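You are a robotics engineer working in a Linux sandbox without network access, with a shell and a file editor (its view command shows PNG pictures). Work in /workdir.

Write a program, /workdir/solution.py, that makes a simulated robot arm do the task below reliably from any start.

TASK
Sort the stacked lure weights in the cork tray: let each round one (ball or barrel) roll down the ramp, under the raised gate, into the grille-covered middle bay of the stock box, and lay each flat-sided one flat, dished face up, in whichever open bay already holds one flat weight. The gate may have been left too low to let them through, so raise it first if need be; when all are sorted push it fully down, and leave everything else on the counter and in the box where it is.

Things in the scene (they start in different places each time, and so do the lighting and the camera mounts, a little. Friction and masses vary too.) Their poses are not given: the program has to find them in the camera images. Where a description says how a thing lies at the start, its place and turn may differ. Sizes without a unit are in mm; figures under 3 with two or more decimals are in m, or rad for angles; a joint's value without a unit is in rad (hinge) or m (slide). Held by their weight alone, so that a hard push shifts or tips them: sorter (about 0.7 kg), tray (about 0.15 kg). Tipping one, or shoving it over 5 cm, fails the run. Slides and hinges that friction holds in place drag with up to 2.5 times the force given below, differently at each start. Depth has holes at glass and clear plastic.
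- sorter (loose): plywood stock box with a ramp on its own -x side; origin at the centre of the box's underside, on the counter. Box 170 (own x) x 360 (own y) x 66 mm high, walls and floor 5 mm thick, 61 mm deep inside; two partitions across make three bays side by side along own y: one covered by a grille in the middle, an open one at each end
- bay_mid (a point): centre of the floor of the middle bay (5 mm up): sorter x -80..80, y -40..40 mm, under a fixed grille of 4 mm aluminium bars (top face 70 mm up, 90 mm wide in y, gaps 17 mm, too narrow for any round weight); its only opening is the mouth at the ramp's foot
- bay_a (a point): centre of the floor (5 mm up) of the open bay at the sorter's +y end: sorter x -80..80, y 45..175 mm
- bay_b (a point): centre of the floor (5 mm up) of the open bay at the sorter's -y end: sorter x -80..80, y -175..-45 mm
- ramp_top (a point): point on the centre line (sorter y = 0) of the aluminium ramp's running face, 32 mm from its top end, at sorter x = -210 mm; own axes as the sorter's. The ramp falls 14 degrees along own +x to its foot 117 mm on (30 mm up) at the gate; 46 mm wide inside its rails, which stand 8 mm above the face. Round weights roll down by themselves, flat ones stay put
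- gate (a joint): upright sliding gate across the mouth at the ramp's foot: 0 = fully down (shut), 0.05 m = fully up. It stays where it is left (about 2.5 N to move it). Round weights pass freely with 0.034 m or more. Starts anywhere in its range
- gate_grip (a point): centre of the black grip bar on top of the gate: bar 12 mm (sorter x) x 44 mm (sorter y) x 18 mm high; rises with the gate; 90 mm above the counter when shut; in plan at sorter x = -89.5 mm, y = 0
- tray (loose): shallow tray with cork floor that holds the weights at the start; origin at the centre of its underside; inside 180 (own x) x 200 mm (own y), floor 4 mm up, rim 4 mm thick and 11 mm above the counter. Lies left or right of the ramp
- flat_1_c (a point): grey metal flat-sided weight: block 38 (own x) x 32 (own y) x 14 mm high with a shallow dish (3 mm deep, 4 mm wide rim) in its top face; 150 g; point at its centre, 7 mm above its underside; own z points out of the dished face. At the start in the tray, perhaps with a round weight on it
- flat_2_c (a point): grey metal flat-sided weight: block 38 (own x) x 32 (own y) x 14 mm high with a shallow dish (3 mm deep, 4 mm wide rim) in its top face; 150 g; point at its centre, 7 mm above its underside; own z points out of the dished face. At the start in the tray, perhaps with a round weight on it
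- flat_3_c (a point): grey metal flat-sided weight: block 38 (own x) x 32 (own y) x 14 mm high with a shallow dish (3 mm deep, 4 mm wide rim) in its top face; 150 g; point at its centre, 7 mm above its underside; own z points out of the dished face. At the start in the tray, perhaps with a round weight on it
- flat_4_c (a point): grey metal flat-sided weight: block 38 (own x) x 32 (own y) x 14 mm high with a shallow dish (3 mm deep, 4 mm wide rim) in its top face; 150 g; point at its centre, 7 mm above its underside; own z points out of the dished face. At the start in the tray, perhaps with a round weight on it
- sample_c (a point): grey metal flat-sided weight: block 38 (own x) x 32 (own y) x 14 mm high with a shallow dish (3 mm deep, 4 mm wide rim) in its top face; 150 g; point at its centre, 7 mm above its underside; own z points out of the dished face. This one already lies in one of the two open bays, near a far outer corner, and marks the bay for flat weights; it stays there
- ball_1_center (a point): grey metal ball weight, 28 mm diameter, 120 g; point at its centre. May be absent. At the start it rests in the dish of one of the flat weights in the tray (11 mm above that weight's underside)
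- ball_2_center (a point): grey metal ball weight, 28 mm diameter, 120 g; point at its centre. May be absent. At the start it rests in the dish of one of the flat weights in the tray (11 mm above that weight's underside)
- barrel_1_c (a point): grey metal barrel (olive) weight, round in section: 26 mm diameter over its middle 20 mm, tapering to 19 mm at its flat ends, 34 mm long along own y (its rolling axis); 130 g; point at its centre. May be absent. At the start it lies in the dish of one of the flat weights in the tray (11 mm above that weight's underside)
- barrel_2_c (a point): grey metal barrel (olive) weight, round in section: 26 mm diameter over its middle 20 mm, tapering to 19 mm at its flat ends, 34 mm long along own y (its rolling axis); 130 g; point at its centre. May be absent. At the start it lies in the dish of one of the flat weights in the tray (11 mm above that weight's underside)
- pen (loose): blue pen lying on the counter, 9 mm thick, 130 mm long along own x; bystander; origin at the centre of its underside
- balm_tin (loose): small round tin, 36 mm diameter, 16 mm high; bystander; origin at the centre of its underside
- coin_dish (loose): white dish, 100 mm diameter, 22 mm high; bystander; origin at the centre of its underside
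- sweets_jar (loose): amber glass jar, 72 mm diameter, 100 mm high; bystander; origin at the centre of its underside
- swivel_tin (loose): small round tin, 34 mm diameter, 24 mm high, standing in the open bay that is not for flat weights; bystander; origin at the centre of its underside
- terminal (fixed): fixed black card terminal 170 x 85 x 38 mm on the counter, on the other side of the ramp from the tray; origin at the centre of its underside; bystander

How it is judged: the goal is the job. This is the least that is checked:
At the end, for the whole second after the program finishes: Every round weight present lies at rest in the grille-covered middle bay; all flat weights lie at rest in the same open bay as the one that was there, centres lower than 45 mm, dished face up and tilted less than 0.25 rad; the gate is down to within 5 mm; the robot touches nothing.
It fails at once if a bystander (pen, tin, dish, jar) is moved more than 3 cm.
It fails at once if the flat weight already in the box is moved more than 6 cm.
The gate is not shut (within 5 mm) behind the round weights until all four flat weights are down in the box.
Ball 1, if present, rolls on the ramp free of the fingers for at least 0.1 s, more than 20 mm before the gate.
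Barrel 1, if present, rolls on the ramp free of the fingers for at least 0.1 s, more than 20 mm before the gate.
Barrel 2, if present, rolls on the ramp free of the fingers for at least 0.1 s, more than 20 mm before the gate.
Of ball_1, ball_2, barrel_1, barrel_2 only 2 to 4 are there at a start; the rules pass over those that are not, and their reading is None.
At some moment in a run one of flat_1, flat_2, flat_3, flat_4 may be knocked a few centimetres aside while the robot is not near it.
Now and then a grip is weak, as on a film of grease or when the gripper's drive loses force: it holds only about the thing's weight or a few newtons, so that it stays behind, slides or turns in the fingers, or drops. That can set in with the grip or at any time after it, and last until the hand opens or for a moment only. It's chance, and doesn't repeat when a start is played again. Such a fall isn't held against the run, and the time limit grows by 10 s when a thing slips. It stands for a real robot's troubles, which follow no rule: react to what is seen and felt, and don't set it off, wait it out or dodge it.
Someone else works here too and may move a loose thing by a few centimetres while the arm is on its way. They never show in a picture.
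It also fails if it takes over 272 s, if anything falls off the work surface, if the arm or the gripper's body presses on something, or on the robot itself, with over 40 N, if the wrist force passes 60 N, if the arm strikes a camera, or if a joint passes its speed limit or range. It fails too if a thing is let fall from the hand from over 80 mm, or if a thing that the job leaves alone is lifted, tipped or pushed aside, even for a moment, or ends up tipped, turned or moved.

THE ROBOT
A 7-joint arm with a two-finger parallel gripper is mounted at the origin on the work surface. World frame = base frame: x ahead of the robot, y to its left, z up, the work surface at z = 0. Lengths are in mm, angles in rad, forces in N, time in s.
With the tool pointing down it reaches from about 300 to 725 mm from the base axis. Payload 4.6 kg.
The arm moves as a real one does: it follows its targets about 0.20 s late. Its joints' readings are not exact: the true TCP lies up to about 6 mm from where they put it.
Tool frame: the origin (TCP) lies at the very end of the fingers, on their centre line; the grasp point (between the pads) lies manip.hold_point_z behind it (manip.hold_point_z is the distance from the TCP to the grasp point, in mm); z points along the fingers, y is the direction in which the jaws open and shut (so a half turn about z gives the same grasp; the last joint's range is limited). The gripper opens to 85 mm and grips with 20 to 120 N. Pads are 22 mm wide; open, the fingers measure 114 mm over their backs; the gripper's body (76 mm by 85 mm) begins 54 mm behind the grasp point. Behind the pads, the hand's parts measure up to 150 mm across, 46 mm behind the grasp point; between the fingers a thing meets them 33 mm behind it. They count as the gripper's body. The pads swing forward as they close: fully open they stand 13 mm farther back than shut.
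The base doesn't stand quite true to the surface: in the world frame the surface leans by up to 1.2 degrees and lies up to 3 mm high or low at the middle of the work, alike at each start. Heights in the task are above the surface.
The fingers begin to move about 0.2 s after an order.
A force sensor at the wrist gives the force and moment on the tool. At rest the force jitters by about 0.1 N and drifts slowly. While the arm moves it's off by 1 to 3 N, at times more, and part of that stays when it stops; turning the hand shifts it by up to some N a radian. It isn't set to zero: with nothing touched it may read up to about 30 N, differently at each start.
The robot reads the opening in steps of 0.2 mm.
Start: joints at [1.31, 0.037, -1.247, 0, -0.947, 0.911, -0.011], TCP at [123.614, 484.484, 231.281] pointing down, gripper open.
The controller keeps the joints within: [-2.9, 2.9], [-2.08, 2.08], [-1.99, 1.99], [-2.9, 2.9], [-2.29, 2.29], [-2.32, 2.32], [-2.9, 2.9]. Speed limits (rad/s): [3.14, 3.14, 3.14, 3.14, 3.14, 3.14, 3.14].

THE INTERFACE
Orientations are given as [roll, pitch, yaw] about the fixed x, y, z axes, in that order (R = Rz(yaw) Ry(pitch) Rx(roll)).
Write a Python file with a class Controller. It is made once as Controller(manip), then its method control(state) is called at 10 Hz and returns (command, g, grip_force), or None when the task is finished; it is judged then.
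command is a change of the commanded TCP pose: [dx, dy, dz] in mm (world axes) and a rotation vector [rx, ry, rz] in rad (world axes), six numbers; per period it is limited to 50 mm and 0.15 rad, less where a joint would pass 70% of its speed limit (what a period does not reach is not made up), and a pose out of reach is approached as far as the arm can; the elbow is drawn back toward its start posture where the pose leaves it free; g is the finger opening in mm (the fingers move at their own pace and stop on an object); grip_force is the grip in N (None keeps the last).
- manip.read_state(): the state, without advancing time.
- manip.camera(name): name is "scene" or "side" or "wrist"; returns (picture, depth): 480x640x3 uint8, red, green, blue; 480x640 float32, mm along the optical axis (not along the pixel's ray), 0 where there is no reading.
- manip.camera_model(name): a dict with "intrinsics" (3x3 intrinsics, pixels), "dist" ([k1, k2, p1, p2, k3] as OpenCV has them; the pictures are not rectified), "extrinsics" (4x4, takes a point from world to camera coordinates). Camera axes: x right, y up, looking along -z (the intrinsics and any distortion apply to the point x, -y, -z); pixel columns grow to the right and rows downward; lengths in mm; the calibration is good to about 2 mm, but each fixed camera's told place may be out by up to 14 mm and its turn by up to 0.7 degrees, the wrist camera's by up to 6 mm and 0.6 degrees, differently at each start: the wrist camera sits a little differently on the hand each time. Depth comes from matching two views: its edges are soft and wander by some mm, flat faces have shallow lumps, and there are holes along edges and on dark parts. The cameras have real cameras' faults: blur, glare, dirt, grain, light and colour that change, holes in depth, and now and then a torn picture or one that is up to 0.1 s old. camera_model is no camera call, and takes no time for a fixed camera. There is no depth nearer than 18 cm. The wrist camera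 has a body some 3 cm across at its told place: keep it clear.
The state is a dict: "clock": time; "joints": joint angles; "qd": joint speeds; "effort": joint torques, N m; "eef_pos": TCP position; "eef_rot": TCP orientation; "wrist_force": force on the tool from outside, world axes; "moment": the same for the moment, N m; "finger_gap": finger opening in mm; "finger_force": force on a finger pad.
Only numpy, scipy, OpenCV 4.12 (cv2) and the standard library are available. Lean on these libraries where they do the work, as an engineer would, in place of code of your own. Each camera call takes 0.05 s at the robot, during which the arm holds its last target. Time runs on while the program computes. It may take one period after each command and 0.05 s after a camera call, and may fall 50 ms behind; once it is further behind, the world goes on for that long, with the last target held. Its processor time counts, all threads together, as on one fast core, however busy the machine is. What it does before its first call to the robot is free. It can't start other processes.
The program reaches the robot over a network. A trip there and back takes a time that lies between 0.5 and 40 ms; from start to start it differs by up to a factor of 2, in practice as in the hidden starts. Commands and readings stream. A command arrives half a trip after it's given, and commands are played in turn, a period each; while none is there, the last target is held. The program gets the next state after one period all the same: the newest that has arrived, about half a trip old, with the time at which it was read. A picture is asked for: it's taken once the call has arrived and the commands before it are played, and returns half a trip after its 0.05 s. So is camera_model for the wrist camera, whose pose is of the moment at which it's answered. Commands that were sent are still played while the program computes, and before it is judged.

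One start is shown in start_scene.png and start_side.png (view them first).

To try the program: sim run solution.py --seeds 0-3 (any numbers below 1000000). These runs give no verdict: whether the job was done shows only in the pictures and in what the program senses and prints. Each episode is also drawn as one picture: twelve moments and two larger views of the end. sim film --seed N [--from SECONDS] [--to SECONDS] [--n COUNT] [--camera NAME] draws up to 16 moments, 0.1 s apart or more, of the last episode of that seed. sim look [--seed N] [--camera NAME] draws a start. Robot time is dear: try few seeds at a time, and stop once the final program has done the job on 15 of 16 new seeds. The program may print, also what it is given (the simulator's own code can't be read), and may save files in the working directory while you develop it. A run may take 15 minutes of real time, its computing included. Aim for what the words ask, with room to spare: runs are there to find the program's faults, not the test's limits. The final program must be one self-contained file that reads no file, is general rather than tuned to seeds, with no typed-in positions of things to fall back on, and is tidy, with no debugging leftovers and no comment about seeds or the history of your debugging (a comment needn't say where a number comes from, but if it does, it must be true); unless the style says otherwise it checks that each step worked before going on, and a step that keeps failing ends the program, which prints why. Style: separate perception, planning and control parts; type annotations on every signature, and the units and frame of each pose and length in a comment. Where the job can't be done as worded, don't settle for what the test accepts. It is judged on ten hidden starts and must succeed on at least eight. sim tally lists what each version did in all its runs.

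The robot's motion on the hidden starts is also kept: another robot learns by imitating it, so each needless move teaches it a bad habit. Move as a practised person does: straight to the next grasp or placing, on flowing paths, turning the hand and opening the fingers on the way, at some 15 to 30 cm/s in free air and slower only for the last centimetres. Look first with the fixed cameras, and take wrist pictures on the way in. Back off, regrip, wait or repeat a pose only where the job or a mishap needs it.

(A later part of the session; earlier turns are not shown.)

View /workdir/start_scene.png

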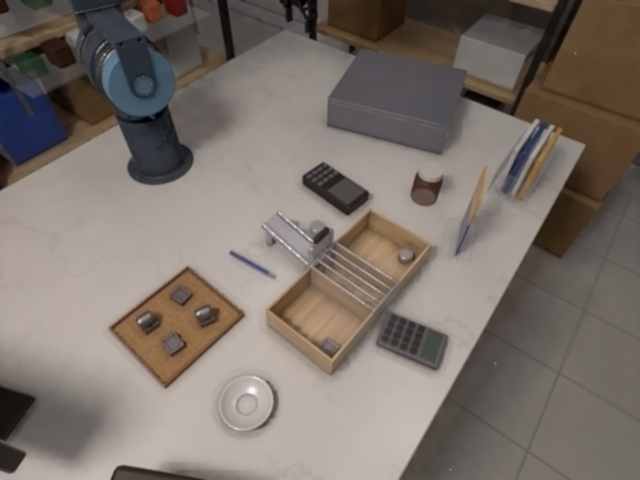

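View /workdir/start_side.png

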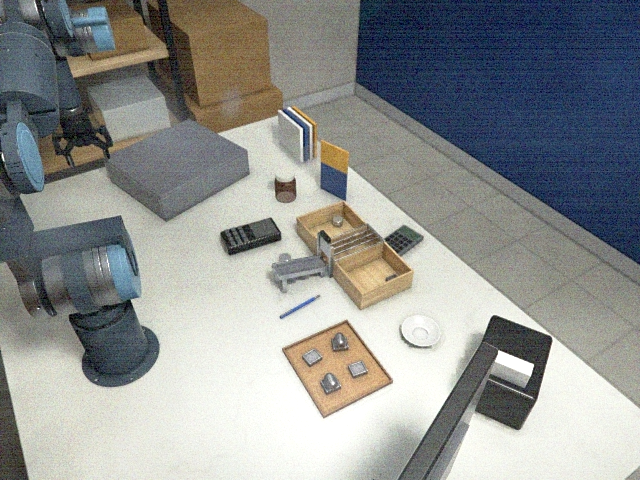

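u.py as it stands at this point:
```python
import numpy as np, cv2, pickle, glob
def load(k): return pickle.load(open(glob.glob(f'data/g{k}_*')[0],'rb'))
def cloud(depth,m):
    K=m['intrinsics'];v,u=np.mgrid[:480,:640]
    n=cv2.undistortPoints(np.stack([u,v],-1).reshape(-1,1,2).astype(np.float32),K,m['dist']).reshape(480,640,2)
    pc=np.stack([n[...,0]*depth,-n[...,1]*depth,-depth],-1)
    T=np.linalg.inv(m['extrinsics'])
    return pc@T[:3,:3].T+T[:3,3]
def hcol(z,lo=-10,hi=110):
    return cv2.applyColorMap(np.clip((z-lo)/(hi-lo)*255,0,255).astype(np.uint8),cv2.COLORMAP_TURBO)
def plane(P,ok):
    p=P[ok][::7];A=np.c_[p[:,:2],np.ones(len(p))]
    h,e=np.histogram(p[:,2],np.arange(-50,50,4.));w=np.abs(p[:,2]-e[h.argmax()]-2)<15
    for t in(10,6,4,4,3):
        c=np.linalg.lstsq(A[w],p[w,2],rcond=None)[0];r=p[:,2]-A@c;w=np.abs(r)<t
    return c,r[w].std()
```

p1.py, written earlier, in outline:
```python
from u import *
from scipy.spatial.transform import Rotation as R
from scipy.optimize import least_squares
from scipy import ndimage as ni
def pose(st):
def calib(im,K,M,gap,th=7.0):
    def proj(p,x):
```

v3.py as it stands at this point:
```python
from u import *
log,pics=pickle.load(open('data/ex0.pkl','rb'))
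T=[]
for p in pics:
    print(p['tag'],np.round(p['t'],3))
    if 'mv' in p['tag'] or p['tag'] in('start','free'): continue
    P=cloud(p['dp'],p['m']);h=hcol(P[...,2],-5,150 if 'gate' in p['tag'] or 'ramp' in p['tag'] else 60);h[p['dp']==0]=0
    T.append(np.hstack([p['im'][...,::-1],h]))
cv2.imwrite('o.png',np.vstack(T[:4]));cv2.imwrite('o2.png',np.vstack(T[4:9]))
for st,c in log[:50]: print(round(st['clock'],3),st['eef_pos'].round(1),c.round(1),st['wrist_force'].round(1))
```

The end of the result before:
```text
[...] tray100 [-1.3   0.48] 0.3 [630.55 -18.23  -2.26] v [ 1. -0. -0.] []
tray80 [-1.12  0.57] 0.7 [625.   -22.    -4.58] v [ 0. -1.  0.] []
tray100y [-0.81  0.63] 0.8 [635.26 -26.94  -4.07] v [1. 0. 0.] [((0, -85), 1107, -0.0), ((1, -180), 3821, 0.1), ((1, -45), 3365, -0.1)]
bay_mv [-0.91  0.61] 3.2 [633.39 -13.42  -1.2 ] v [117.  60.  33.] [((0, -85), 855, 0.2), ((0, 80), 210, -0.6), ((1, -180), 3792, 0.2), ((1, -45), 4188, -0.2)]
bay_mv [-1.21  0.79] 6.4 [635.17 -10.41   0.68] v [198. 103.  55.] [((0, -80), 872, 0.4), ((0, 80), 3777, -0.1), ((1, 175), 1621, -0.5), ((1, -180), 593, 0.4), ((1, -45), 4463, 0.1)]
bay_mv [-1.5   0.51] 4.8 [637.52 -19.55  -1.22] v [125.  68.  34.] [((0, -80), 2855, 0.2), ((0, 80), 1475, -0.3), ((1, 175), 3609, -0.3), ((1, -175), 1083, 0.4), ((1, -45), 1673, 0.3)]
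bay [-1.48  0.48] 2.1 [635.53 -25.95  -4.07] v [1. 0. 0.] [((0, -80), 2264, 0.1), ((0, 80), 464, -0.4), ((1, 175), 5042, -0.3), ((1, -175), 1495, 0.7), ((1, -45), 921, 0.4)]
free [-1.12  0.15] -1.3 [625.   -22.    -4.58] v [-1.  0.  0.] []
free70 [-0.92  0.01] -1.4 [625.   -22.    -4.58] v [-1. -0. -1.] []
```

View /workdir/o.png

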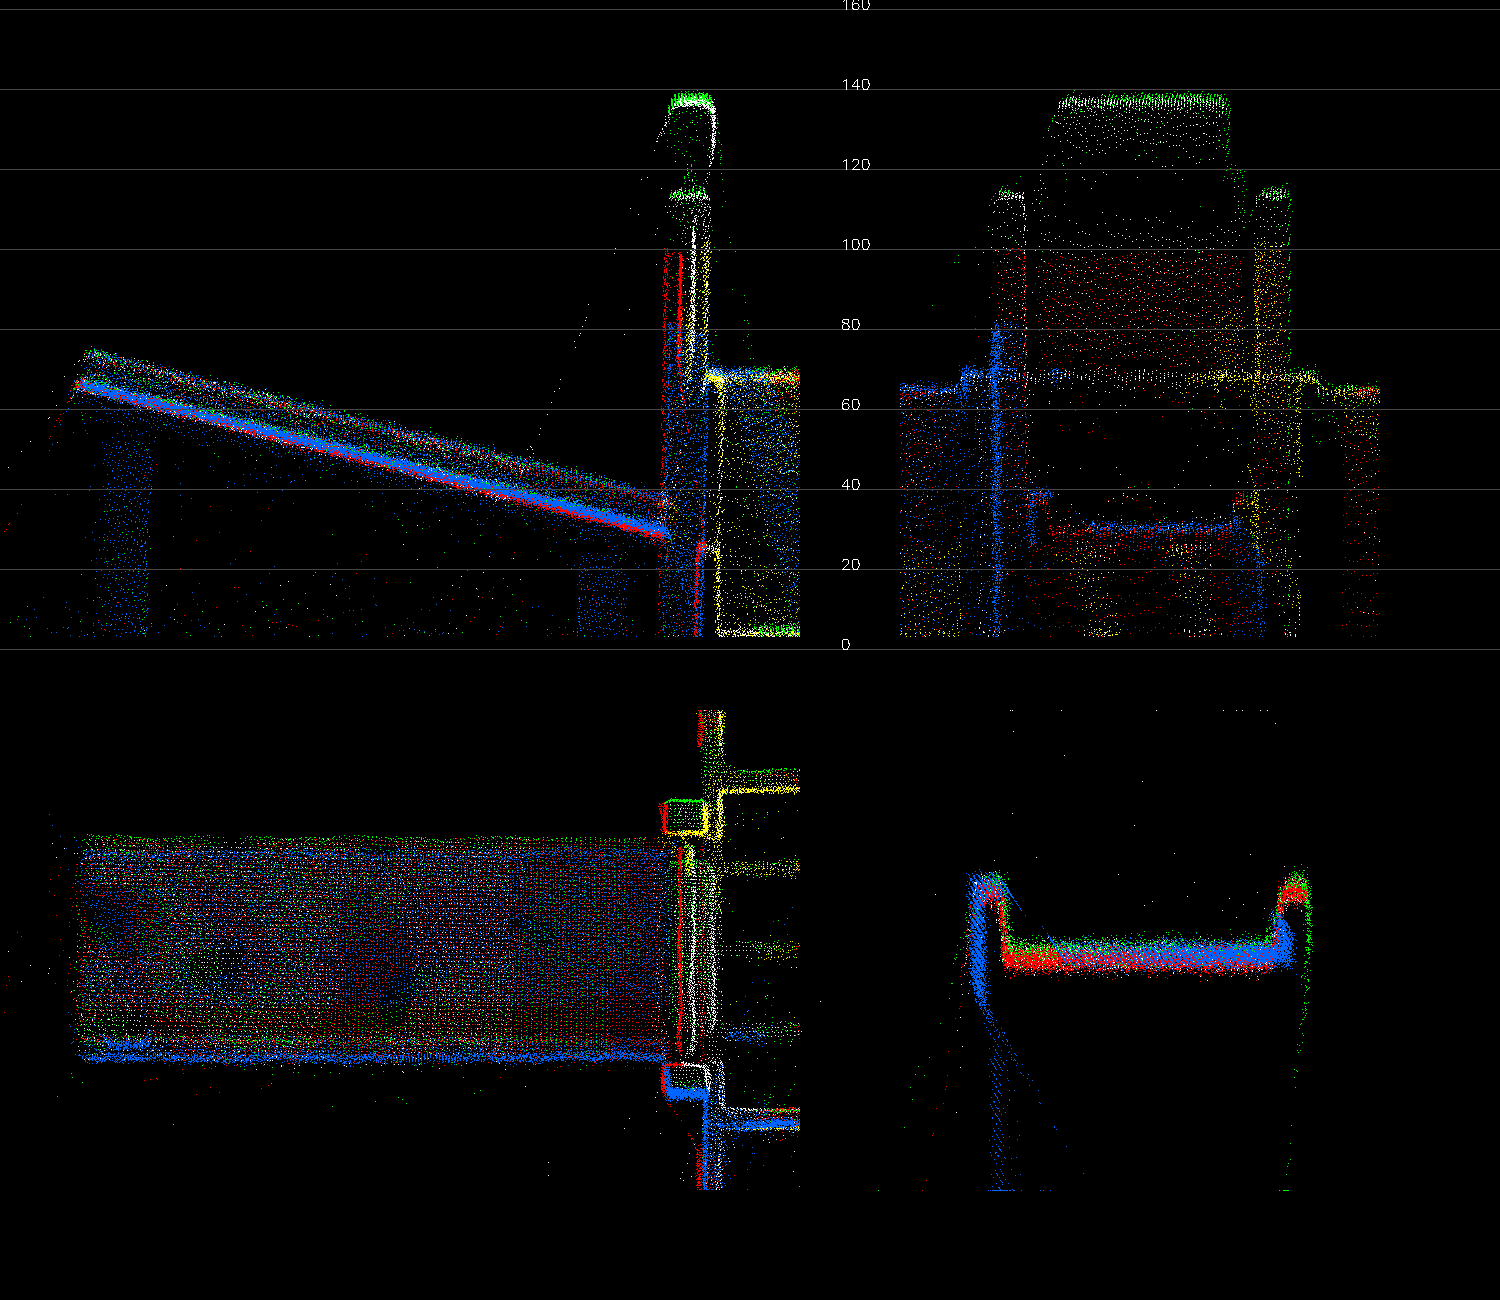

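```bash
cd /workdir; cat > a_perc.py <<'E'
"""Sort lure weights: round ones down the ramp, flat ones into the marked bay, gate shut.

Units are mm, rad, N and s. Frames:
  world   the robot's base frame
  map     world x and y, with h, the height above the counter, in place of z
  sorter  the stock box's own x and y (origin at its centre), and h
  tool    origin at the TCP, z along the fingers, y along the jaws' travel
A hand pose is [x, y, z, yaw] in the world frame; the tool always points down.
"""
from __future__ import annotations

from collections import deque
from dataclasses import dataclass, field
from typing import Any, Callable, Generator

import cv2
import numpy as np
from scipy import ndimage
from scipy.optimize import least_squares
from scipy.spatial.transform import Rotation

Array = np.ndarray
cv2.setNumThreads(1)

# Sorter (mm, sorter frame)
BOX_X, BOX_Y, BOX_H, WALL = 85.0, 180.0, 66.0, 5.0       # half sizes, height, thickness
GRILLE_Y, GRILLE_H = 45.0, 70.0                          # half width, top
BAY_Y = 110.0                                            # |y| of an open bay's centre
RAMP_X0, RAMP_X1, RAMP_Y = -242.0, -93.0, 27.0           # top end, foot, half width over the rails
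RAMP_FOOT_H, RAMP_SLOPE, RAIL_H = 30.0, float(np.tan(np.radians(14.0))), 8.0
GATE_X, BAR_TOP, BAR_THICK = -89.5, 99.0, 12.0           # grip bar; its top with the gate shut
POST_Y, POST_H = 33.0, 114.0                             # the gate's two guide posts

# Weights (mm): height when lying, and half sizes in plan (along the long axis, across it)
HEIGHT = {"flat": 14.0, "ball": 28.0, "barrel": 26.0, "other": 0.0}
HALF = {"flat": (19.0, 16.0), "ball": (14.0, 14.0), "barrel": (17.0, 13.0), "other": (19.0, 19.0)}
ROUND = ("ball", "barrel")
FLAT_COUNT = 4

# Hand (mm, tool frame)
PAD_HALF, PAD_THICK, PAD_BACK = 11.0, 7.0, 13.2          # PAD_BACK: tips behind the TCP, fully open


class Failure(Exception):
    """A step that cannot be done; the message says why."""


def turn(yaw: float) -> Array:
    """2x2 rotation by yaw (rad)."""
    return np.array([[np.cos(yaw), -np.sin(yaw)], [np.sin(yaw), np.cos(yaw)]])


def wrap(angle: float, period: float = 2 * np.pi) -> float:
    """The angle (rad) brought within half a period of zero."""
    return (angle + period / 2) % period - period / 2


def box_distance(xy: Array, half_x: Array | float, half_y: Array | float) -> Array:
    """Signed distance (mm) of points from a rectangle centred on their origin."""
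    dx, dy = np.abs(xy[..., 0]) - half_x, np.abs(xy[..., 1]) - half_y
    return np.hypot(np.maximum(dx, 0), np.maximum(dy, 0)) + np.minimum(np.maximum(dx, dy), 0)


# ======================================================================================
# Perception
# ======================================================================================

def ramp_face(x: Array | float) -> Array | float:
    """h (mm) of the ramp's running face at sorter x (mm)."""
    return RAMP_FOOT_H + (RAMP_X1 - x) * RAMP_SLOPE


@dataclass
class Sorter:
    """Pose of the stock box."""
    xy: Array       # mm, map frame
    yaw: float      # rad, map frame

    def local(self, xy: Array) -> Array:
        """Map points (mm) in the sorter frame."""
        return (xy - self.xy) @ turn(self.yaw)

    def place(self, xy: Array | tuple[float, float]) -> Array:
        """Sorter points (mm) in the map frame."""
        return np.asarray(xy) @ turn(self.yaw).T + self.xy

    def distance(self, xy: Array) -> Array:
        """Distance in plan (mm) of map points from box and ramp."""
        p = self.local(xy)
        ramp = box_distance(p - [(RAMP_X0 + RAMP_X1) / 2, 0], (RAMP_X1 - RAMP_X0) / 2, RAMP_Y)
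        return np.minimum(box_distance(p, BOX_X, BOX_Y), ramp)

    def in_bay(self, xy: Array, side: int, margin: float = 0.0) -> Array:
        """Whether map points (mm) are over the open bay on the +y (side 1) or -y (-1) side."""
        return box_distance(self.local(xy) - [0, side * BAY_Y], BOX_X - WALL, 65.0) < -margin

    def support(self, xy: Array) -> Array:
        """h (mm) of the surface that a thing at these map points lies on; inf at walls and gate."""
        p = self.local(xy)
        x, y = p[:, 0], np.abs(p[:, 1])
        h = np.where((x > RAMP_X0 - 3) & (x < RAMP_X1) & (y < RAMP_Y + 4), ramp_face(x) + 2, 0.0)
        h[box_distance(p, BOX_X + 3, BOX_Y + 3) < 0] = np.inf
        h[(np.abs(x) < BOX_X) & (y < GRILLE_Y + 3)] = GRILLE_H
        h[(np.abs(x) < BOX_X - WALL - 3) & (np.abs(y - BAY_Y) < 62)] = WALL
        h[(np.abs(x - GATE_X) < 10) & (y < POST_Y + 8)] = np.inf
        return h


def sorter_edges(gate: float) -> Array:
    """Points along the sorter's top edges (N x 3, mm, sorter frame) with the gate up by `gate` mm."""
    rail0, rail1 = ramp_face(RAMP_X0) + RAIL_H, RAMP_FOOT_H + RAIL_H
    lines = []
    for s in (1, -1):
        for inset in (0.0, WALL):
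            x, y = BOX_X - inset, BOX_Y - inset
            lines += [((s * x, -y, BOX_H), (s * x, y, BOX_H)), ((-x, s * y, BOX_H), (x, s * y, BOX_H))]
        lines += [((-BOX_X, s * y, GRILLE_H), (BOX_X, s * y, GRILLE_H)) for y in (GRILLE_Y, 21.0, 0.0)]
        lines += [((RAMP_X0, s * y, rail0), (RAMP_X1, s * y, rail1)) for y in (RAMP_Y, RAMP_Y - 4)]
        lines += [((GATE_X + s * 5, -POST_Y - 4, POST_H), (GATE_X + s * 5, POST_Y + 4, POST_H)),
                  ((GATE_X + s * 6, -22, BAR_TOP + gate), (GATE_X + s * 6, 22, BAR_TOP + gate))]
    return np.vstack([np.linspace(a, b, int(np.linalg.norm(np.subtract(a, b)) / 4) + 2) for a, b in lines])


@dataclass
class Weight:
    """A weight, or some other small thing, as last seen."""
    kind: str           # "flat" (dish up), "ball", "barrel" or "other"
    xy: Array           # centre, mm, map frame
    yaw: float          # of the long axis, rad, map frame
    top: float          # h of its top, mm
    error: float        # how far xy may be out, mm
    around: Array = field(default_factory=lambda: np.empty((0, 3)))  # clutter near it, mm, map frame

    def outline(self) -> Array:
        """Points round its edge at the height of its top (N x 3, mm, map frame)."""
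        a = np.linspace(0, 2 * np.pi, 40, endpoint=False)
        ring = np.c_[np.cos(a), np.sin(a)]
        if self.kind in ("flat", "barrel"):
            ring /= np.abs(ring).max(axis=1, keepdims=True)
        return np.c_[(ring * HALF[self.kind]) @ turn(self.yaw).T + self.xy, np.full(len(a), self.top)]


class Camera:
    """A camera's optics: one ray per pixel, scaled to unit depth, in camera axes."""

    def __init__(self, model: dict[str, Array]) -> None:
        self.matrix = np.asarray(model["intrinsics"], float)
        pixels = np.mgrid[:480, :640][::-1].reshape(2, -1).T.astype(np.float32)
        flat = cv2.undistortPoints(pixels[:, None], self.matrix, np.asarray(model["dist"], float))[:, 0]
        self.rays = np.c_[flat[:, 0], -flat[:, 1], -np.ones(len(flat))].astype(np.float32)

    def project(self, points: Array, pose: Array) -> Array:
        """Pixels of points (mm), for an undistorted camera at `pose` (4x4) in the points' frame."""
        c = (points - pose[:3, 3]) @ pose[:3, :3]
        return np.stack([self.matrix[0, 2] - self.matrix[0, 0] * c[..., 0] / c[..., 2],
                         self.matrix[1, 2] + self.matrix[1, 1] * c[..., 1] / c[..., 2]], axis=-1)


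def warmth(rgb: Array) -> Array:
    """Red against blue, -1..1: high on cork and plywood, whatever the brightness."""
    red, blue = rgb[..., 0].astype(np.float32), rgb[..., 2].astype(np.float32)
    return (red - blue) / (red + blue + 10)


def fit_counter(points: Array, rgb: Array) -> Array:
    """The counter as z = a x + b y + c (mm, world frame), from world points and their colours."""
    keep = (np.abs(points[:, 2]) < 40) & (np.linalg.norm(points[:, :2] - [450, 0], axis=1) < 650)
    if keep.sum() < 200:
        raise Failure("the counter is not in view")
    points, warm = points[keep].astype(float), warmth(rgb[keep])
    points = points[warm < np.percentile(warm, 25) + 0.08]
    design, z = np.c_[points[:, :2], np.ones(len(points))], points[:, 2]
    residual = z - np.median(z)
    for band in (12.0, 6.0, 3.0, 2.0, 2.0):
        near = np.abs(residual) < band
        plane = np.linalg.lstsq(design[near], z[near], rcond=None)[0]
        residual = z - design @ plane
    return plane


class View:
    """One depth picture as points in the map frame (mm), levelled on the counter seen in it."""

    def __init__(self, camera: Camera, pose: Array, rgb: Array, depth: Array, error: float) -> None:
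        self.camera = camera
        self.pose = pose            # camera in the world frame, 4x4, mm
        self.error = error          # how far the points may be out in plan, mm
        valid = np.flatnonzero(depth.ravel() > 0)
        rays = camera.rays.take(valid, axis=0) * depth.ravel()[valid, None]
        self.points = rays @ pose[:3, :3].T.astype(np.float32) + pose[:3, 3].astype(np.float32)
        self.rgb = rgb.reshape(-1, 3).take(valid, axis=0)
        self.plane = fit_counter(self.points[::37], self.rgb[::37])
        self.points[:, 2] -= self.counter(self.points[:, :2])
        self.heights = np.full(depth.shape, np.nan, np.float32)
        self.heights.ravel()[valid] = self.points[:, 2]

    def counter(self, xy: Array) -> Array:
        """World z (mm) of the counter at map points."""
        return xy[..., 0] * float(self.plane[0]) + xy[..., 1] * float(self.plane[1]) + float(self.plane[2])

    def near(self, xy: Array, reach: float) -> Array:
        """The points within a square of half size `reach` (mm) round a map point."""
        x, y = self.points[:, 0], self.points[:, 1]
        return self.points[(np.abs(x - float(xy[0])) < reach) & (np.abs(y - float(xy[1])) < reach)]

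    def section(self, xy: Array, level: float, reach: int) -> Array:
        """h (mm) seen along the rays through a 1 mm grid at height `level` round a map point.

        Rows run along map x and columns along map y; NaN where there is no reading.
        """
        grid = np.moveaxis(np.mgrid[-reach:reach + 1, -reach:reach + 1], 0, -1) + xy
        pixels = self.camera.project(np.dstack([grid, self.counter(grid) + level]), self.pose)
        return cv2.remap(self.heights, pixels.astype(np.float32), None, cv2.INTER_NEAREST, borderValue=np.nan)


class Raster:
    """A square grid round a map point; rows run along map x and columns along map y."""

    def __init__(self, centre: Array, reach: float, cell: float) -> None:
        self.corner = np.asarray(centre, float) - reach     # mm, map frame
        self.cell = cell                                    # mm
        self.size = int(2 * reach / cell) + 1

    def highest(self, xy: Array, values: Array) -> Array:
        """The greatest of the values in each cell, -inf in an empty one."""
        index = np.rint((xy - self.corner) / self.cell).astype(int)
        inside = ((index >= 0) & (index < self.size)).all(axis=1)
        grid = np.full(self.size ** 2, -np.inf, np.float32)
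        np.maximum.at(grid, index[inside] @ [self.size, 1], values[inside].astype(np.float32))
        return grid.reshape(self.size, self.size)

    def filled(self, xy: Array, values: Array, bridge: float) -> Array:
        """As `highest`, with gaps bridged over `bridge` mm, the rest 0, and speckle removed."""
        grid = self.highest(xy, values)
        gap, nearest = ndimage.distance_transform_edt(np.isinf(grid), return_indices=True)
        return cv2.medianBlur(np.where(gap * self.cell <= bridge, grid[tuple(nearest)], np.float32(0)), 3)

    def position(self, index: Array | tuple[int, ...]) -> Array:
        """Map position (mm) of cells."""
        return self.corner + np.asarray(index) * self.cell


WORK_AREA = Raster(np.array([450.0, 0.0]), 520.0, 4.0)      # covers the arm's reach ahead of the base


def peak(grid: Array) -> tuple[int, ...]:
    """Index of the greatest value."""
    return np.unravel_index(int(np.argmax(grid)), grid.shape)


def calibrate_mount(camera: Camera, mount: Array, rgb: Array, gap: float) -> Array | None:
    """The wrist camera's true pose in the tool frame (4x4, mm), from the outline of the open pads.

    `mount` is the told pose and `gap` the finger opening (mm). None if the outline does not fit.
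    """
    x, y, z, count = PAD_HALF, gap / 2, -PAD_BACK, 6
    edges = np.array([edge for s in (1, -1) for edge in (
        ((x, s * (y + 1.5), z), (x, s * (y + PAD_THICK - 1.5), z)),
        ((x - 3, s * y, z), (3 - x, s * y, z)),
        ((-x, s * y, z - 4), (-x, s * y, z - 22)),
        ((x, s * (y + PAD_THICK), z - 2), (x, s * (y + PAD_THICK), z - 7)))])
    points = np.vstack([np.linspace(a, b, count) for a, b in edges])
    pads = np.c_[np.zeros(len(points)), np.sign(points[:, 1]) * (y + PAD_THICK / 2), np.full(len(points), z - 12)]
    pixels = camera.project(points, mount)
    along = np.repeat(np.diff(camera.project(edges, mount), axis=1)[:, 0], count, axis=0)
    normal = along[:, ::-1] * [1, -1] / np.linalg.norm(along, axis=1, keepdims=True)
    normal *= np.sign(((pixels - camera.project(pads, mount)) * normal).sum(axis=1, keepdims=True))
    grey = cv2.GaussianBlur(cv2.cvtColor(rgb, cv2.COLOR_RGB2GRAY).astype(np.float32), (0, 0), 1.0)

    def contrast(at: Array, span: float) -> Array:
        """Brightness outside the outline less that inside, at pixel positions."""
        outer, inner = (ndimage.map_coordinates(grey, [p[..., 1], p[..., 0]], order=1)
                        for p in (at + span * normal, at - span * normal))
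        return outer - inner

    def moved(q: Array) -> Array:
        """The mount shifted by q[:3] (mm) and turned by q[3:6] (rad)."""
        pose = mount.copy()
        pose[:3, 3] += q[:3]
        pose[:3, :3] = mount[:3, :3] @ Rotation.from_rotvec(q[3:6]).as_matrix()
        return pose

    def misfit(q: Array, seen: Array) -> Array:
        """Outline errors (pixels; q[6] is the swelling that blur causes) and the priors."""
        return np.r_[((camera.project(points, moved(q)) - seen) * normal).sum(axis=1) + q[6], q / spread]

    spread = np.array([3, 3, 3, 0.005, 0.005, 0.005, 1])
    shifts = np.mgrid[-22:23, -22:23].reshape(2, -1).T[:, None]
    pixels = pixels + shifts[np.sqrt(contrast(pixels + shifts, 2.5).clip(0)).sum(axis=1).argmax()]
    q = np.zeros(7)
    for reach in (6, 3):
        steps = np.arange(-reach, reach + 0.01, 0.1)[:, None]
        slope = contrast(pixels + steps[..., None] * normal, 1.0)
        share = (slope - 0.6 * slope.max(axis=0)).clip(0) + 1e-9
        seen = pixels + ((share * steps).sum(axis=0) / share.sum(axis=0))[:, None] * normal
        fit = least_squares(misfit, q, args=(seen,), loss="soft_l1", x_scale=spread)
        q = fit.x
        pixels = camera.project(points, moved(q))
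    return moved(q) if np.median(np.abs(fit.fun)) < 1.2 and np.abs(q[:3]).max() < 10 else None


def search_sorter(views: list[View]) -> Sorter:
    """Rough pose of the sorter, by matching its top edges at every turn against the tall points."""
    points = np.vstack([v.points for v in views])
    points = points[(points[:, 2] > 42) & (points[:, 2] < 80)]
    area = Raster(WORK_AREA.corner + 520, 520.0, 8.0)
    tall = np.isfinite(area.highest(points[:, :2], points[:, 2])).astype(np.float32)
    stencil, edges = Raster(np.zeros(2), 256.0, 8.0), sorter_edges(0.0)
    tall = np.pad(tall, stencil.size // 2)
    best, found = 0.0, None
    for yaw in np.arange(-np.pi, np.pi, np.radians(5)):
        shape = np.isfinite(stencil.highest(edges[:, :2] @ turn(yaw).T, edges[:, 2])).astype(np.float32)
        shape -= cv2.blur(shape, (7, 7))
        score = cv2.matchTemplate(tall, shape / np.linalg.norm(shape), cv2.TM_CCORR)
        if score.max() > best:
            best, found = float(score.max()), Sorter(area.position(peak(score)), float(yaw))
    if found is None:
        raise Failure("the stock box is not in view")
    return found


# Upright faces of the box: axis (0 = x, 1 = y), position (mm, sorter frame), outward sign
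FACES = np.array([(axis, s * at, s * out) for s in (1, -1) for axis, at, out in (
    (0, BOX_X, 1), (0, BOX_X - WALL, -1), (1, BOX_Y, 1), (1, BOX_Y - WALL, -1), (1, GRILLE_Y, 1))])


def ramp_centres(local: Array, reach: float) -> Array:
    """Mid points (N x 2, mm) of those cross-sections of the ramp that are seen from rail to rail.

    `local` holds points in the sorter frame (mm); the ramp may be up to `reach` mm to one side.
    """
    local = local[(np.abs(local[:, 1]) < RAMP_Y + reach) & (np.abs(local[:, 2] - ramp_face(local[:, 0]) - 4) < 6 + reach / 4)]
    centres = []
    for x in np.arange(RAMP_X0 + 15, RAMP_X1 - 20, 12.0):
        y = np.sort(local[np.abs(local[:, 0] - x) < 6, 1])
        if len(y) > 100:
            low, high = y[len(y) // 100], y[-1 - len(y) // 100]
            if abs(high - low - 2 * RAMP_Y + 1) < 2.5 + reach / 10:
                centres.append((x, (low + high) / 2))
    return np.reshape(centres, (-1, 2))


def refine_sorter(view: View, guess: Sorter) -> Sorter | None:
    """Pose of the sorter fitted to the walls and ramp seen; None if what is seen does not fit."""
    h = view.points[:, 2]
    points = view.points[(h > 28) & (h < 84)]
    points = points[guess.distance(points[:, :2]) < 60]
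    walls = points[(points[:, 2] > 45) & (points[:, 2] < 61), :2]
    walls = walls[::len(walls) // 2500 + 1]
    points = points[guess.local(points[:, :2])[:, 0] < RAMP_X1 + 40]
    pose = Sorter(guess.xy.copy(), guess.yaw)
    for reach in (45.0, 30.0, 15.0, 8.0, 4.0, 4.0):
        p = pose.local(walls)
        p = p[(box_distance(p, BOX_X, BOX_Y) < max(reach, 25)) & (np.abs(p[:, 1]) > GRILLE_Y - 2)]
        eye = pose.local(view.pose[:2, 3])
        faces = FACES[(eye[FACES[:, 0].astype(int)] - FACES[:, 1]) * FACES[:, 2] > -reach / 2]
        offsets = p[:, faces[:, 0].astype(int)] - faces[:, 1]
        face = np.abs(offsets).argmin(axis=1)
        offset, along_y = offsets[np.arange(len(p)), face], faces[face, 0] == 1
        close = np.abs(offset) < reach
        rows = [np.c_[~along_y, along_y, np.where(along_y, p[:, 0], -p[:, 1]), offset][close]]
        local = np.c_[pose.local(points[:, :2]), points[:, 2]]
        centres = ramp_centres(local, reach)
        rows.append(np.c_[np.zeros(len(centres)), np.ones(len(centres)), centres] * 10)
        face_points = local[box_distance(local[:, :2] - [-170, 0], 50, 15) < 0]
        if len(centres) > 2 and len(face_points) > 100:
            rise = np.median(face_points[:, 2] - ramp_face(face_points[:, 0]))
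            rows.append(np.array([[1, 0, 0, rise / RAMP_SLOPE]]) * (2.0 if abs(rise) > 2.5 else 0.0))
        rows = np.vstack(rows)
        jacobian = rows[:, :3]
        step = np.linalg.solve(jacobian.T @ jacobian + np.diag([1.0, 1.0, 1e5]), jacobian.T @ rows[:, 3])
        pose = Sorter(pose.place(step[:2]), pose.yaw + float(step[2]))
    seen_y = (close & along_y).sum() > 100 or len(centres) > 2
    seen_x = (close & ~along_y).sum() > 60 or len(centres) > 2
    fits = len(close) < 150 or close.mean() > 0.7
    return pose if seen_x and seen_y and fits else None


def gate_opening(view: View, sorter: Sorter) -> float | None:
    """How far the gate is up (mm), from the top of its grip bar; None if that is not seen."""
    points = view.near(sorter.place((GATE_X, 0.0)), 30.0)
    on_bar = box_distance(sorter.local(points[:, :2]) - [GATE_X, 0], BAR_THICK / 2 + 3, 17.0) < 0
    h = points[on_bar & (points[:, 2] > BAR_TOP - 10) & (points[:, 2] < BAR_TOP + 60), 2]
    if len(h) < 12:
        return None
    return float(np.median(h[h > np.percentile(h, 92) - 3.5])) - BAR_TOP


def corner_height(view: View, sorter: Sorter, side: int) -> float:
    """h (mm) of the top of the thing in the far half of an open bay; NaN if none is seen."""
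    points = view.near(sorter.place((40.0, side * BAY_Y)), 90.0)
    points = points[sorter.in_bay(points[:, :2], side, 9.0) & (sorter.local(points[:, :2])[:, 0] > 0)]
    h = points[(points[:, 2] > 12) & (points[:, 2] < 36), 2]
    return float(np.percentile(h, 65)) if len(h) > 15 else np.nan


def rough_weights(view: View, sorter: Sorter) -> list[Weight]:
    """The piles in the cork tray as a fixed camera shows them: places and heights only."""
    low = view.points[:, 2] < 14
    points, warm = view.points[low], warmth(view.rgb[low])
    keep = (points[:, 2] > -8) & (sorter.distance(points[:, :2]) > 10)
    warm = WORK_AREA.filled(points[keep, :2], warm[keep] - np.median(warm[keep]), 8.0)
    centre = peak(cv2.blur(warm, (40, 40)))
    labels = ndimage.label(warm > 0.55 * cv2.blur(warm, (40, 40))[centre])[0]
    window = labels[centre[0] - 15:centre[0] + 15, centre[1] - 15:centre[1] + 15]
    if not window.any():
        return []
    cork = np.argwhere(labels == np.bincount(window[window > 0]).argmax())
    inside = np.zeros(warm.shape, np.uint8)
    cv2.fillConvexPoly(inside, cv2.convexHull(cork[:, ::-1].astype(np.int32)), 1)
    h = WORK_AREA.filled(view.points[:, :2], view.points[:, 2], 8.0) * cv2.erode(inside, np.ones((7, 7)))
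    return heaps(h, view, FLAT_COUNT)


def heaps(h: Array, view: View, count: int) -> list[Weight]:
    """The `count` most marked weight-sized heaps in a height grid (mm) over WORK_AREA."""
    score, found = cv2.GaussianBlur(h.clip(0, 22), (0, 0), 2.5), []
    while len(found) < count and score.max() > 6:
        index = peak(score)
        cv2.circle(score, (int(index[1]), int(index[0])), 10, 0, -1)
        xy = WORK_AREA.position(index)
        near = view.near(xy, 14.0)
        top = float(np.percentile(near[:, 2], 90)) if len(near) > 5 else 0.0
        found.append(Weight("ball" if top > 24 else "flat", xy, 0.0, top, view.error))
    return found


def fit_round(points: Array, top: float) -> tuple[str, Array, float, float] | None:
    """Kind, centre (mm, map frame), yaw and top of the ball or barrel whose cap these points are."""
    def ball(q: Array) -> Array:
        """Distances (mm) from a ball centred at q."""
        return np.linalg.norm(points - q, axis=1) - 14.0

    def barrel(q: Array) -> Array:
        """Distances (mm) from a barrel centred at q[:3], with its axis at yaw q[3]."""
        p = (points[:, :2] - q[:2]) @ turn(q[3])
        axial, radial = np.abs(p[:, 0]), np.hypot(p[:, 1], points[:, 2] - q[2])
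        return np.maximum(np.maximum(radial - 13.0, (radial - 18.0 + axial / 2) * 0.894), axial - 17.0)

    if len(points) < 60:
        return None
    points = points[::len(points) // 250 + 1].astype(float)
    mean = points[:, :2].mean(axis=0)
    start = min((np.r_[mean, top - 13, yaw] for yaw in np.arange(0, np.pi, np.pi / 8)),
                key=lambda q: np.abs(barrel(q)).sum())
    fits = {kind: least_squares(shape, q, loss="cauchy", x_scale=[1, 1, 1, 0.1][:len(q)], ftol=1e-3, max_nfev=12)
            for kind, shape, q in (("ball", ball, start[:3]), ("barrel", barrel, start))}
    kind = min(fits, key=lambda k: fits[k].cost)
    q = fits[kind].x
    if np.mean(np.abs(fits[kind].fun) < 1.3) < 0.72:
        return None
    return kind, q[:2], float(q[3]) if kind == "barrel" else 0.0, float(q[2]) + HEIGHT[kind] / 2


def flat_stencils() -> tuple[Array, Array]:
    """Turns (rad) and, for each, a flat weight's signed edge distance (mm) on a 1 mm grid."""
    yaws = np.radians(np.arange(0, 180, 4))
    grid = np.moveaxis(np.mgrid[-28:29, -28:29], 0, -1)
    return yaws, np.array([box_distance(grid @ turn(yaw), *HALF["flat"]) for yaw in yaws], np.float32)


FLAT_YAWS, FLAT_EDGES = flat_stencils()
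FLAT_SHAPES = (-FLAT_EDGES.clip(-1, 1) * (FLAT_EDGES < 3.5) * np.where(FLAT_EDGES > -5, 1, 0.3)).astype(np.float32)


def fit_flat(view: View, xy: Array, top: float) -> tuple[str, Array, float, float] | None:
    """Kind, centre (mm, map frame), yaw and top of a flat weight lying dish up near a map point."""
    play = 12
    h = view.section(xy, top - 2, 28 + play)
    solid = np.where(np.isnan(h), 0, np.where(np.abs(h - top + 1) < 4.2, 1, -1)).astype(np.float32)
    scores = np.array([cv2.matchTemplate(solid, shape, cv2.TM_CCORR) for shape in FLAT_SHAPES])
    k, i, j = peak(scores)
    h, solid, edge = h[i:i + 57, j:j + 57], solid[i:i + 57, j:j + 57], FLAT_EDGES[k]
    rim, dish = h[(np.abs(edge + 2) < 1.3) & (solid > 0)], h[(edge < -7) & (solid > 0)]
    agreement = scores.max() / (np.abs(FLAT_SHAPES[k] * solid).sum() + 1)
    if agreement < 0.72 or len(rim) < 60 or len(dish) > 30 and np.median(rim) - np.median(dish) < 1.3:
        return None
    return "flat", xy + [i - play, j - play], float(FLAT_YAWS[k]), float(np.median(rim))


def find_weights(view: View, sorter: Sorter, centre: Array, reach: float) -> list[Weight]:
    """The weights, and other things of their size, in a wrist view within `reach` mm of a map point."""
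    points = view.near(centre, reach + 30)
    raster = Raster(centre, reach + 30, 2.0)
    h = raster.filled(points[:, :2], points[:, 2], 6.0)
    cells = raster.position(np.indices(h.shape).reshape(2, -1).T)
    support = sorter.support(cells).reshape(h.shape)
    solid = ((h - support > 8.5) & (h - support < 60)).astype(np.uint8)
    bulky = cv2.dilate(cv2.morphologyEx(solid, cv2.MORPH_OPEN, cv2.getStructuringElement(cv2.MORPH_ELLIPSE, (31, 31))),
                       np.ones((3, 3)))
    girth = cv2.GaussianBlur(cv2.distanceTransform(solid & (1 - bulky), cv2.DIST_L2, 3), (0, 0), 1.0) * raster.cell
    points, found = points[points[:, 2] > 8], []
    while girth.max() > 7.5 and len(found) < 10:
        index = peak(girth)
        xy = raster.position(index)
        away = np.linalg.norm(points[:, :2] - xy, axis=1)
        fit, top = None, float(h[index])
        if (away < 19).sum() > 40:
            top = float(np.percentile(points[away < 19, 2], 90))
            if top - support[index] > 22:
                fit = fit_round(points[(away < 24) & (points[:, 2] > top - 11) & (points[:, 2] < top + 3)], top)
            fit = fit or fit_flat(view, xy, top)
        found.append(Weight(*(fit or ("other", xy, 0.0, top)), view.error))
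        for spot in (xy, found[-1].xy):
            cv2.circle(girth, np.rint((spot - raster.corner) / raster.cell).astype(int)[::-1].tolist(), 11, 0, -1)
    clutter = np.c_[cells, h.ravel()][((h - support > 6.5) & (h < 120)).ravel()]
    for weight in found:
        if weight.kind != "other":
            half = HALF["flat"] if weight.kind == "flat" else HALF[weight.kind]
            own = box_distance((clutter[:, :2] - weight.xy) @ turn(weight.yaw), *half)
            clutter = clutter[own > 4]
    for weight in found:
        weight.around = clutter[np.linalg.norm(clutter[:, :2] - weight.xy, axis=1) < 80]
    return [w for w in found if np.abs(w.xy - centre).max() < reach]

E
cat > t1.py <<'E'
from a_perc import *
import u,time,pickle
from p1 import pose
np.set_printoptions(precision=1,suppress=True,linewidth=220)
cams={}
for k in range(12):
    d=u.load(k);V=[];t=time.process_time()
    for n in('scene','side'):
        c=cams.setdefault(n,None) or Camera(d[n+'_m']);cams[n]=c
        V.append(View(c,np.linalg.inv(d[n+'_m']['extrinsics']),*d[n][0],15))
    g=search_sorter(V);print(k,g,'%.2f'%(time.process_time()-t))
    for v in V:
        s=refine_sorter(v,g)
        if s is None: print('  none');continue
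        print('  ',s.xy,'%.3f'%s.yaw,'gate',gate_opening(v,s).__round__(1),'corner',np.array([corner_height(v,s,1),corner_height(v,s,-1)]),[(w.kind,w.xy,round(w.top)) for w in rough_weights(v,s)].__repr__().replace('array',''))
log,pics=pickle.load(open('data/ex0.pkl','rb'))
p=pics[0];M=np.linalg.inv(pose(log[0][0]))@np.linalg.inv(p['m']['extrinsics']);c=Camera(p['m'])
M2=calibrate_mount(c,M,p['im'],85.4);print(M2[:3,3]-M[:3,3])
for p in pics[1:]:
    if 'mv' in p['tag'] and 'tray100' not in p['tag']: continue
    t0=time.process_time();v=View(c,pose(p['st'])@M2,p['im'],p['dp'],1);t1=time.process_time()
    g=Sorter(np.array([634.4,-26.3]),-.0716);s=refine_sorter(v,g);t2=time.process_time()
    s2=refine_sorter(v,Sorter(g.xy+[25,-25],g.yaw+.1))
    W=find_weights(v,g,np.array([390,-265.]) if p['tag']!='bay' else g.xy,110 if p['tag']!='bay' else 180);t3=time.process_time()
    print(p['tag'],np.degrees(v.plane[:2]),'%.1f'%v.counter(np.array([320,-70.])),[(x.xy,round(x.yaw,3)) if x else None for x in(s,s2)],gate_opening(v,g),np.array([t1-t0,t2-t1,t3-t2])*1000)
    print('    ',[(w.kind,w.xy,round(np.degrees(w.yaw)%180),round(w.top,1),len(w.around)) for w in sorted(W,key=lambda w:w.xy@[3,1])].__repr__().replace('array',''))
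E
OMP_NUM_THREADS=1 python3 t1.py
```

```text
0 Sorter(xy=array([634., -24.]), yaw=-0.08726646259971993) 0.15
   [631.8 -26.8] -0.072 gate 39.2 corner [27.  17.7] [('ball', ([ 430., -308.]), 41), ('ball', ([ 350., -228.]), 41), ('ball', ([ 426., -216.]), 40), ('ball', ([ 346., -312.]), 41)]
   [630.6 -22.2] -0.060 gate 35.0 corner [26.6 22.2] [('ball', ([ 430., -212.]), 41), ('ball', ([ 434., -300.]), 42), ('ball', ([ 350., -224.]), 43), ('ball', ([ 350., -308.]), 41)]
1 Sorter(xy=array([674.,   0.]), yaw=0.08726646259971282) 0.05
   [676.4   0.5] 0.064 gate 41.6 corner [17.  28.9] [('ball', ([ 406., -384.]), 41), ('ball', ([ 418., -296.]), 40), ('flat', ([ 334., -296.]), 18), ('flat', ([ 334., -380.]), 18)]
   [674.8  -8.9] 0.059 gate 38.4 corner [17.4 27.1] [('ball', ([ 418., -300.]), 42), ('ball', ([ 406., -388.]), 39), ('flat', ([ 326., -304.]), 19), ('flat', ([ 326., -388.]), 15)]
2 Sorter(xy=array([ 642., -104.]), yaw=-0.08726646259971993) 0.05
   [ 619.6 -102.6] -0.060 gate 37.5 corner [18.1 28.2] [('ball', ([ 438., -292.]), 41), ('ball', ([ 350., -284.]), 41), ('ball', ([ 346., -372.]), 41), ('ball', ([ 426., -376.]), 42)]
   [637.9 -99.8] -0.052 gate 33.4 corner [19.1 27.6] [('ball', ([ 378., -284.]), 40), ('ball', ([ 462., -292.]), 38), ('ball', ([ 446., -372.]), 42), ('ball', ([ 370., -372.]), 39)]
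3 Sorter(xy=array([658., -16.]), yaw=-3.552713678800501e-15) 0.05
   [654.6  -9.2] 0.017 gate 29.8 corner [16.8 27.4] [('ball', ([ 462., -276.]), 39), ('ball', ([ 542., -284.]), 42), ('ball', ([ 542., -372.]), 41), ('flat', ([ 462., -364.]), 17)]
   [663.3 -15.2] 0.008 gate 26.2 corner [16.7 26.2] [('ball', ([ 470., -276.]), 42), ('ball', ([ 550., -284.]), 39), ('ball', ([ 550., -372.]), 39), ('flat', ([ 466., -368.]), 17)]
4 Sorter(xy=array([626.,  80.]), yaw=-3.552713678800501e-15) 0.05
   [625.3  70.7] -0.049 gate 46.2 corner [28. 18.] [('ball', ([ 410., -196.]), 39), ('ball', ([ 502., -272.]), 42), ('flat', ([ 418., -276.]), 17), ('flat', ([ 490., -196.]), 18)]
   [628.4  71.3] -0.052 gate 43.5 corner [26.9 20.5] [('ball', ([ 418., -192.]), 42), ('ball', ([ 506., -272.]), 41), ('flat', ([ 422., -268.]), 20), ('flat', ([ 498., -188.]), 17)]
5 Sorter(xy=array([666., -72.]), yaw=-3.552713678800501e-15) 0.05
   [669.9 -77.4] -0.022 gate 12.3 corner [17.5 28.8] [('ball', ([474., 144.]), 42), ('ball', ([398., 224.]), 41), ('flat', ([402., 140.]), 17), ('flat', ([486., 216.]), 17)]
   [667.2 -69. ] -0.018 gate 6.2 corner [17.2 26.7] [('ball', ([482., 152.]), 39), ('ball', ([402., 236.]), 36), ('flat', ([402., 148.]), 18), ('flat', ([490., 220.]), 16)]
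6 Sorter(xy=array([682.,   0.]), yaw=-3.552713678800501e-15) 0.05
   [671.5  -7.4] -0.009 gate 2.6 corner [27.3 17.7] [('ball', ([414., 276.]), 40), ('ball', ([418., 192.]), 43), ('ball', ([502., 264.]), 39), ('ball', ([498., 180.]), 39)]
  none
7 Sorter(xy=array([626.,  32.]), yaw=-3.552713678800501e-15) 0.06
   [625.2  22.9] -0.041 gate 18.2 corner [28.2 17.9] [('ball', ([ 438., -312.]), 41), ('ball', ([ 358., -312.]), 41), ('ball', ([ 434., -400.]), 42), ('flat', ([ 358., -396.]), 18)]
   [624.6  30.3] -0.036 gate 16.5 corner [25.1 23.6] [('ball', ([ 446., -308.]), 40), ('ball', ([ 366., -304.]), 43), ('ball', ([ 446., -392.]), 42), ('flat', ([ 362., -396.]), 19)]
8 Sorter(xy=array([642.,  40.]), yaw=-3.552713678800501e-15) 0.06
   [653.8  38.1] 0.043 gate 22.6 corner [16.6 28.8] [('ball', ([466., 344.]), 41), ('ball', ([462., 260.]), 38), ('ball', ([382., 264.]), 39), ('flat', ([386., 348.]), 16)]
  none
9 Sorter(xy=array([666.,  -8.]), yaw=-3.552713678800501e-15) 0.05
   [667.7  -9.6] 0.040 gate 1.6 corner [26.8 17.6] [('ball', ([498., 244.]), 40), ('ball', ([466., 324.]), 40), ('ball', ([390., 288.]), 40), ('ball', ([422., 216.]), 39)]
   [663.7   0.6] 0.045 gate 1.2 corner [24.  18.9] [('ball', ([462., 332.]), 37), ('ball', ([418., 220.]), 38), ('ball', ([490., 252.]), 36), ('ball', ([386., 292.]), 38)]
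10 Sorter(xy=array([634., -64.]), yaw=-3.552713678800501e-15) 0.05
   [643.2 -71. ] -0.056 gate 37.0 corner [17.8 28.3] [('ball', ([ 442., -252.]), 41), ('ball', ([ 454., -336.]), 39), ('flat', ([ 370., -260.]), 18), ('flat', ([ 378., -340.]), 18)]
   [633.6 -63. ] -0.044 gate 33.0 corner [16.6 26.1] [('ball', ([ 454., -328.]), 41), ('ball', ([ 442., -244.]), 42), ('flat', ([ 366., -328.]), 18), ('flat', ([ 362., -260.]), 18)]
11 Sorter(xy=array([634., -80.]), yaw=-3.552713678800501e-15) 0.06
   [622.5 -88.2] -0.061 gate 15.0 corner [17.2 29.1] [('ball', ([390., 300.]), 41), ('ball', ([454., 196.]), 42), ('flat', ([474., 276.]), 19), ('flat', ([374., 200.]), 19)]
   [634.  -77.3] -0.057 gate 14.3 corner [17.4 28.5] [('ball', ([470., 208.]), 41), ('ball', ([410., 316.]), 38), ('flat', ([394., 216.]), 20), ('flat', ([482., 280.]), 15)]
[ 3.  -1.4  3.9]
gate240 [-1.2  0.2] -1.0 [(array([634.4, -26.2]), -0.071), (array([634.4, -26.2]), -0.071)] 39.03871154785156 [ 8.   8.9 39.4]
     [('ball', ([ 355. , -310.6]), 0, 42.1, 1052), ('ball', ([ 355.2, -230.2]), 0, 41.9, 533), ('other', ([ 426., -333.]), 0, 22.8, 822), ('barrel', ([ 437. , -306.9]), 98, 40.3, 865), ('barrel', ([ 434.6, -217.6]), 102, 40.3, 601), ('barrel', ([ 435. , -216.1]), 103, 40.7, 594)]
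gate195 [-1.2  0.2] -1.1 [(array([634.5, -26.4]), -0.071), (array([634.5, -26.4]), -0.071)] 39.03767395019531 [ 7.9  9.9 37.4]
     [('other', ([ 342., -333.]), 0, 25.1, 1094), ('other', ([ 330., -255.]), 0, 14.7, 587), ('ball', ([ 354.7, -311.1]), 0, 42.1, 1259), ('ball', ([ 355.3, -230. ]), 0, 42.5, 578), ('other', ([ 424., -331.]), 0, 25.2, 917), ('other', ([ 412., -235.]), 0, 17.4, 655), ('barrel', ([ 436.6, -307.6]), 97, 40.6, 970), ('barrel', ([ 434.6, -217.7]), 101, 40.4, 673)]
gate_y90 [-1.5 -0.1] 0.1 [(array([632.5, -26.1]), -0.077), (array([632.5, -26.1]), -0.077)] 38.92106628417969 [ 8.8  8.3 39.4]
     [('other', ([ 444., -297.]), 0, 18.4, 294), ('barrel', ([ 432.5, -217.4]), 99, 40.4, 455)]
ramp160 [-1.2  0.2] -1.6 [(array([634.5, -27.2]), -0.072), (array([634.5, -27.2]), -0.072)] -1.035247802734375 [ 6.6 12.2 72.6]
     [('other', ([ 350., -337.]), 0, 33.0, 848), ('ball', ([ 354. , -311.8]), 0, 42.5, 997), ('ball', ([ 354.9, -230.9]), 0, 42.5, 845), ('barrel', ([ 436.5, -308.5]), 100, 40.5, 484), ('ball', ([ 436. , -224.6]), 0, 40.4, 613), ('barrel', ([ 434.6, -219.1]), 103, 40.4, 604)]
tray150 [-1.2  0.5] -0.4 [(array([634.5, -26.4]), -0.06), (array([634.5, -26.5]), -0.06)] None [ 8.3 13.1 39.7]
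     [('ball', ([ 355.5, -310.7]), 0, 42.4, 636), ('ball', ([ 356.3, -229.9]), 0, 42.5, 574), ('barrel', ([ 438. , -307.5]), 99, 40.5, 466), ('barrel', ([ 435.8, -217.6]), 105, 40.5, 475)]
tray100_mv [-1.2  0.4] -2.2 [(array([634.7, -26.7]), -0.06), (array([634.7, -26.8]), -0.06)] None [ 9.9 13.3 38.8]
     [('ball', ([ 355.7, -310.7]), 0, 42.3, 637), ('ball', ([ 356.5, -230.3]), 0, 42.4, 571), ('barrel', ([ 438.2, -307.4]), 99, 40.4, 471), ('barrel', ([ 436.1, -217.6]), 105, 40.4, 473)]
tray100_mv [-1.2  0.4] -4.5 [(array([635.7, -25.8]), -0.071), None] None [ 7.4 11.5 37.3]
     [('ball', ([ 355.4, -310.7]), 0, 42.5, 517), ('ball', ([ 356.4, -230.1]), 0, 42.7, 590), ('barrel', ([ 438. , -307.5]), 99, 40.4, 468), ('barrel', ([ 436.1, -217.8]), 105, 40.4, 508)]
tray100_mv [-1.2  0.4] -4.2 [None, None] None [ 7.3  7.8 36.2]
     [('ball', ([ 355.4, -310.8]), 0, 42.6, 504), ('ball', ([ 356.5, -230.3]), 0, 42.7, 546), ('barrel', ([ 438.1, -307.2]), 100, 40.6, 467), ('barrel', ([ 435.9, -217.5]), 104, 40.3, 512)]
tray100 [-1.2  0.4] -0.6 [None, None] None [ 9.2  3.9 30.6]
     [('ball', ([ 355.3, -311. ]), 0, 42.7, 454), ('ball', ([ 356.3, -230.5]), 0, 42.6, 547), ('barrel', ([ 438.1, -307.4]), 99, 40.6, 488), ('barrel', ([ 435.9, -217.7]), 103, 40.3, 531)]
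tray80 [-1.2  0.5] -0.4 [None, None] None [ 7.7  1.8 36.8]
     [('ball', ([ 355.9, -311. ]), 0, 42.6, 465), ('ball', ([ 356.7, -230.4]), 0, 42.7, 561), ('barrel', ([ 438.9, -307.4]), 99, 40.7, 470), ('barrel', ([ 436.8, -217.6]), 104, 40.8, 595)]
tray100y [-1.   0.3] -1.6 [(array([635.3, -27. ]), -0.071), (array([635.3, -27. ]), -0.071)] None [ 7.   4.8 30.3]
     [('ball', ([ 355.1, -311.9]), 0, 42.5, 637), ('ball', ([ 355.8, -231.3]), 0, 42.6, 549), ('barrel', ([ 437.6, -308.5]), 100, 40.6, 473), ('barrel', ([ 435.4, -218.7]), 104, 40.4, 573)]
bay [-1.2  0.3] -0.5 [(array([635.6, -26. ]), -0.071), (array([635.6, -26. ]), -0.071)] None [  7.5   6.6 216.4]
     [('other', ([536.4, 113.7]), 0, 23.7, 826), ('flat', ([ 673.4, -179.3]), 88, 18.8, 521), ('other', ([690.4, 121.7]), 0, 29.6, 468), ('other', ([794.4, -84.3]), 0, 21.2, 978), ('other', ([776.4, -26.3]), 0, 21.1, 1034), ('other', ([796.4, -62.3]), 0, 21.5, 977), ('other', ([794.4, -40.3]), 0, 21.5, 992), ('other', ([810.4, -24.3]), 0, 21.2, 941)]
free [-1.3  0.3] -1.7 [(array([634.4, -26.8]), -0.068), (array([638.8, -28.1]), -0.074)] None [ 7.3  9.9 66.3]
     [('other', ([ 344., -335.]), 0, 36.7, 816), ('ball', ([ 354. , -311.8]), 0, 42.6, 917), ('ball', ([ 354.9, -231. ]), 0, 42.6, 667), ('barrel', ([ 436.8, -308.6]), 100, 40.5, 857), ('barrel', ([ 434.6, -218.5]), 106, 40.5, 611)]
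free70 [-1.3  0.3] -2.0 [None, None] None [ 7.1  1.9 62.6]
     [('other', ([ 348., -303.]), 0, 18.2, 653), ('other', ([ 348., -259.]), 0, 33.5, 811), ('ball', ([ 355.1, -231.3]), 0, 42.4, 1043)]
```

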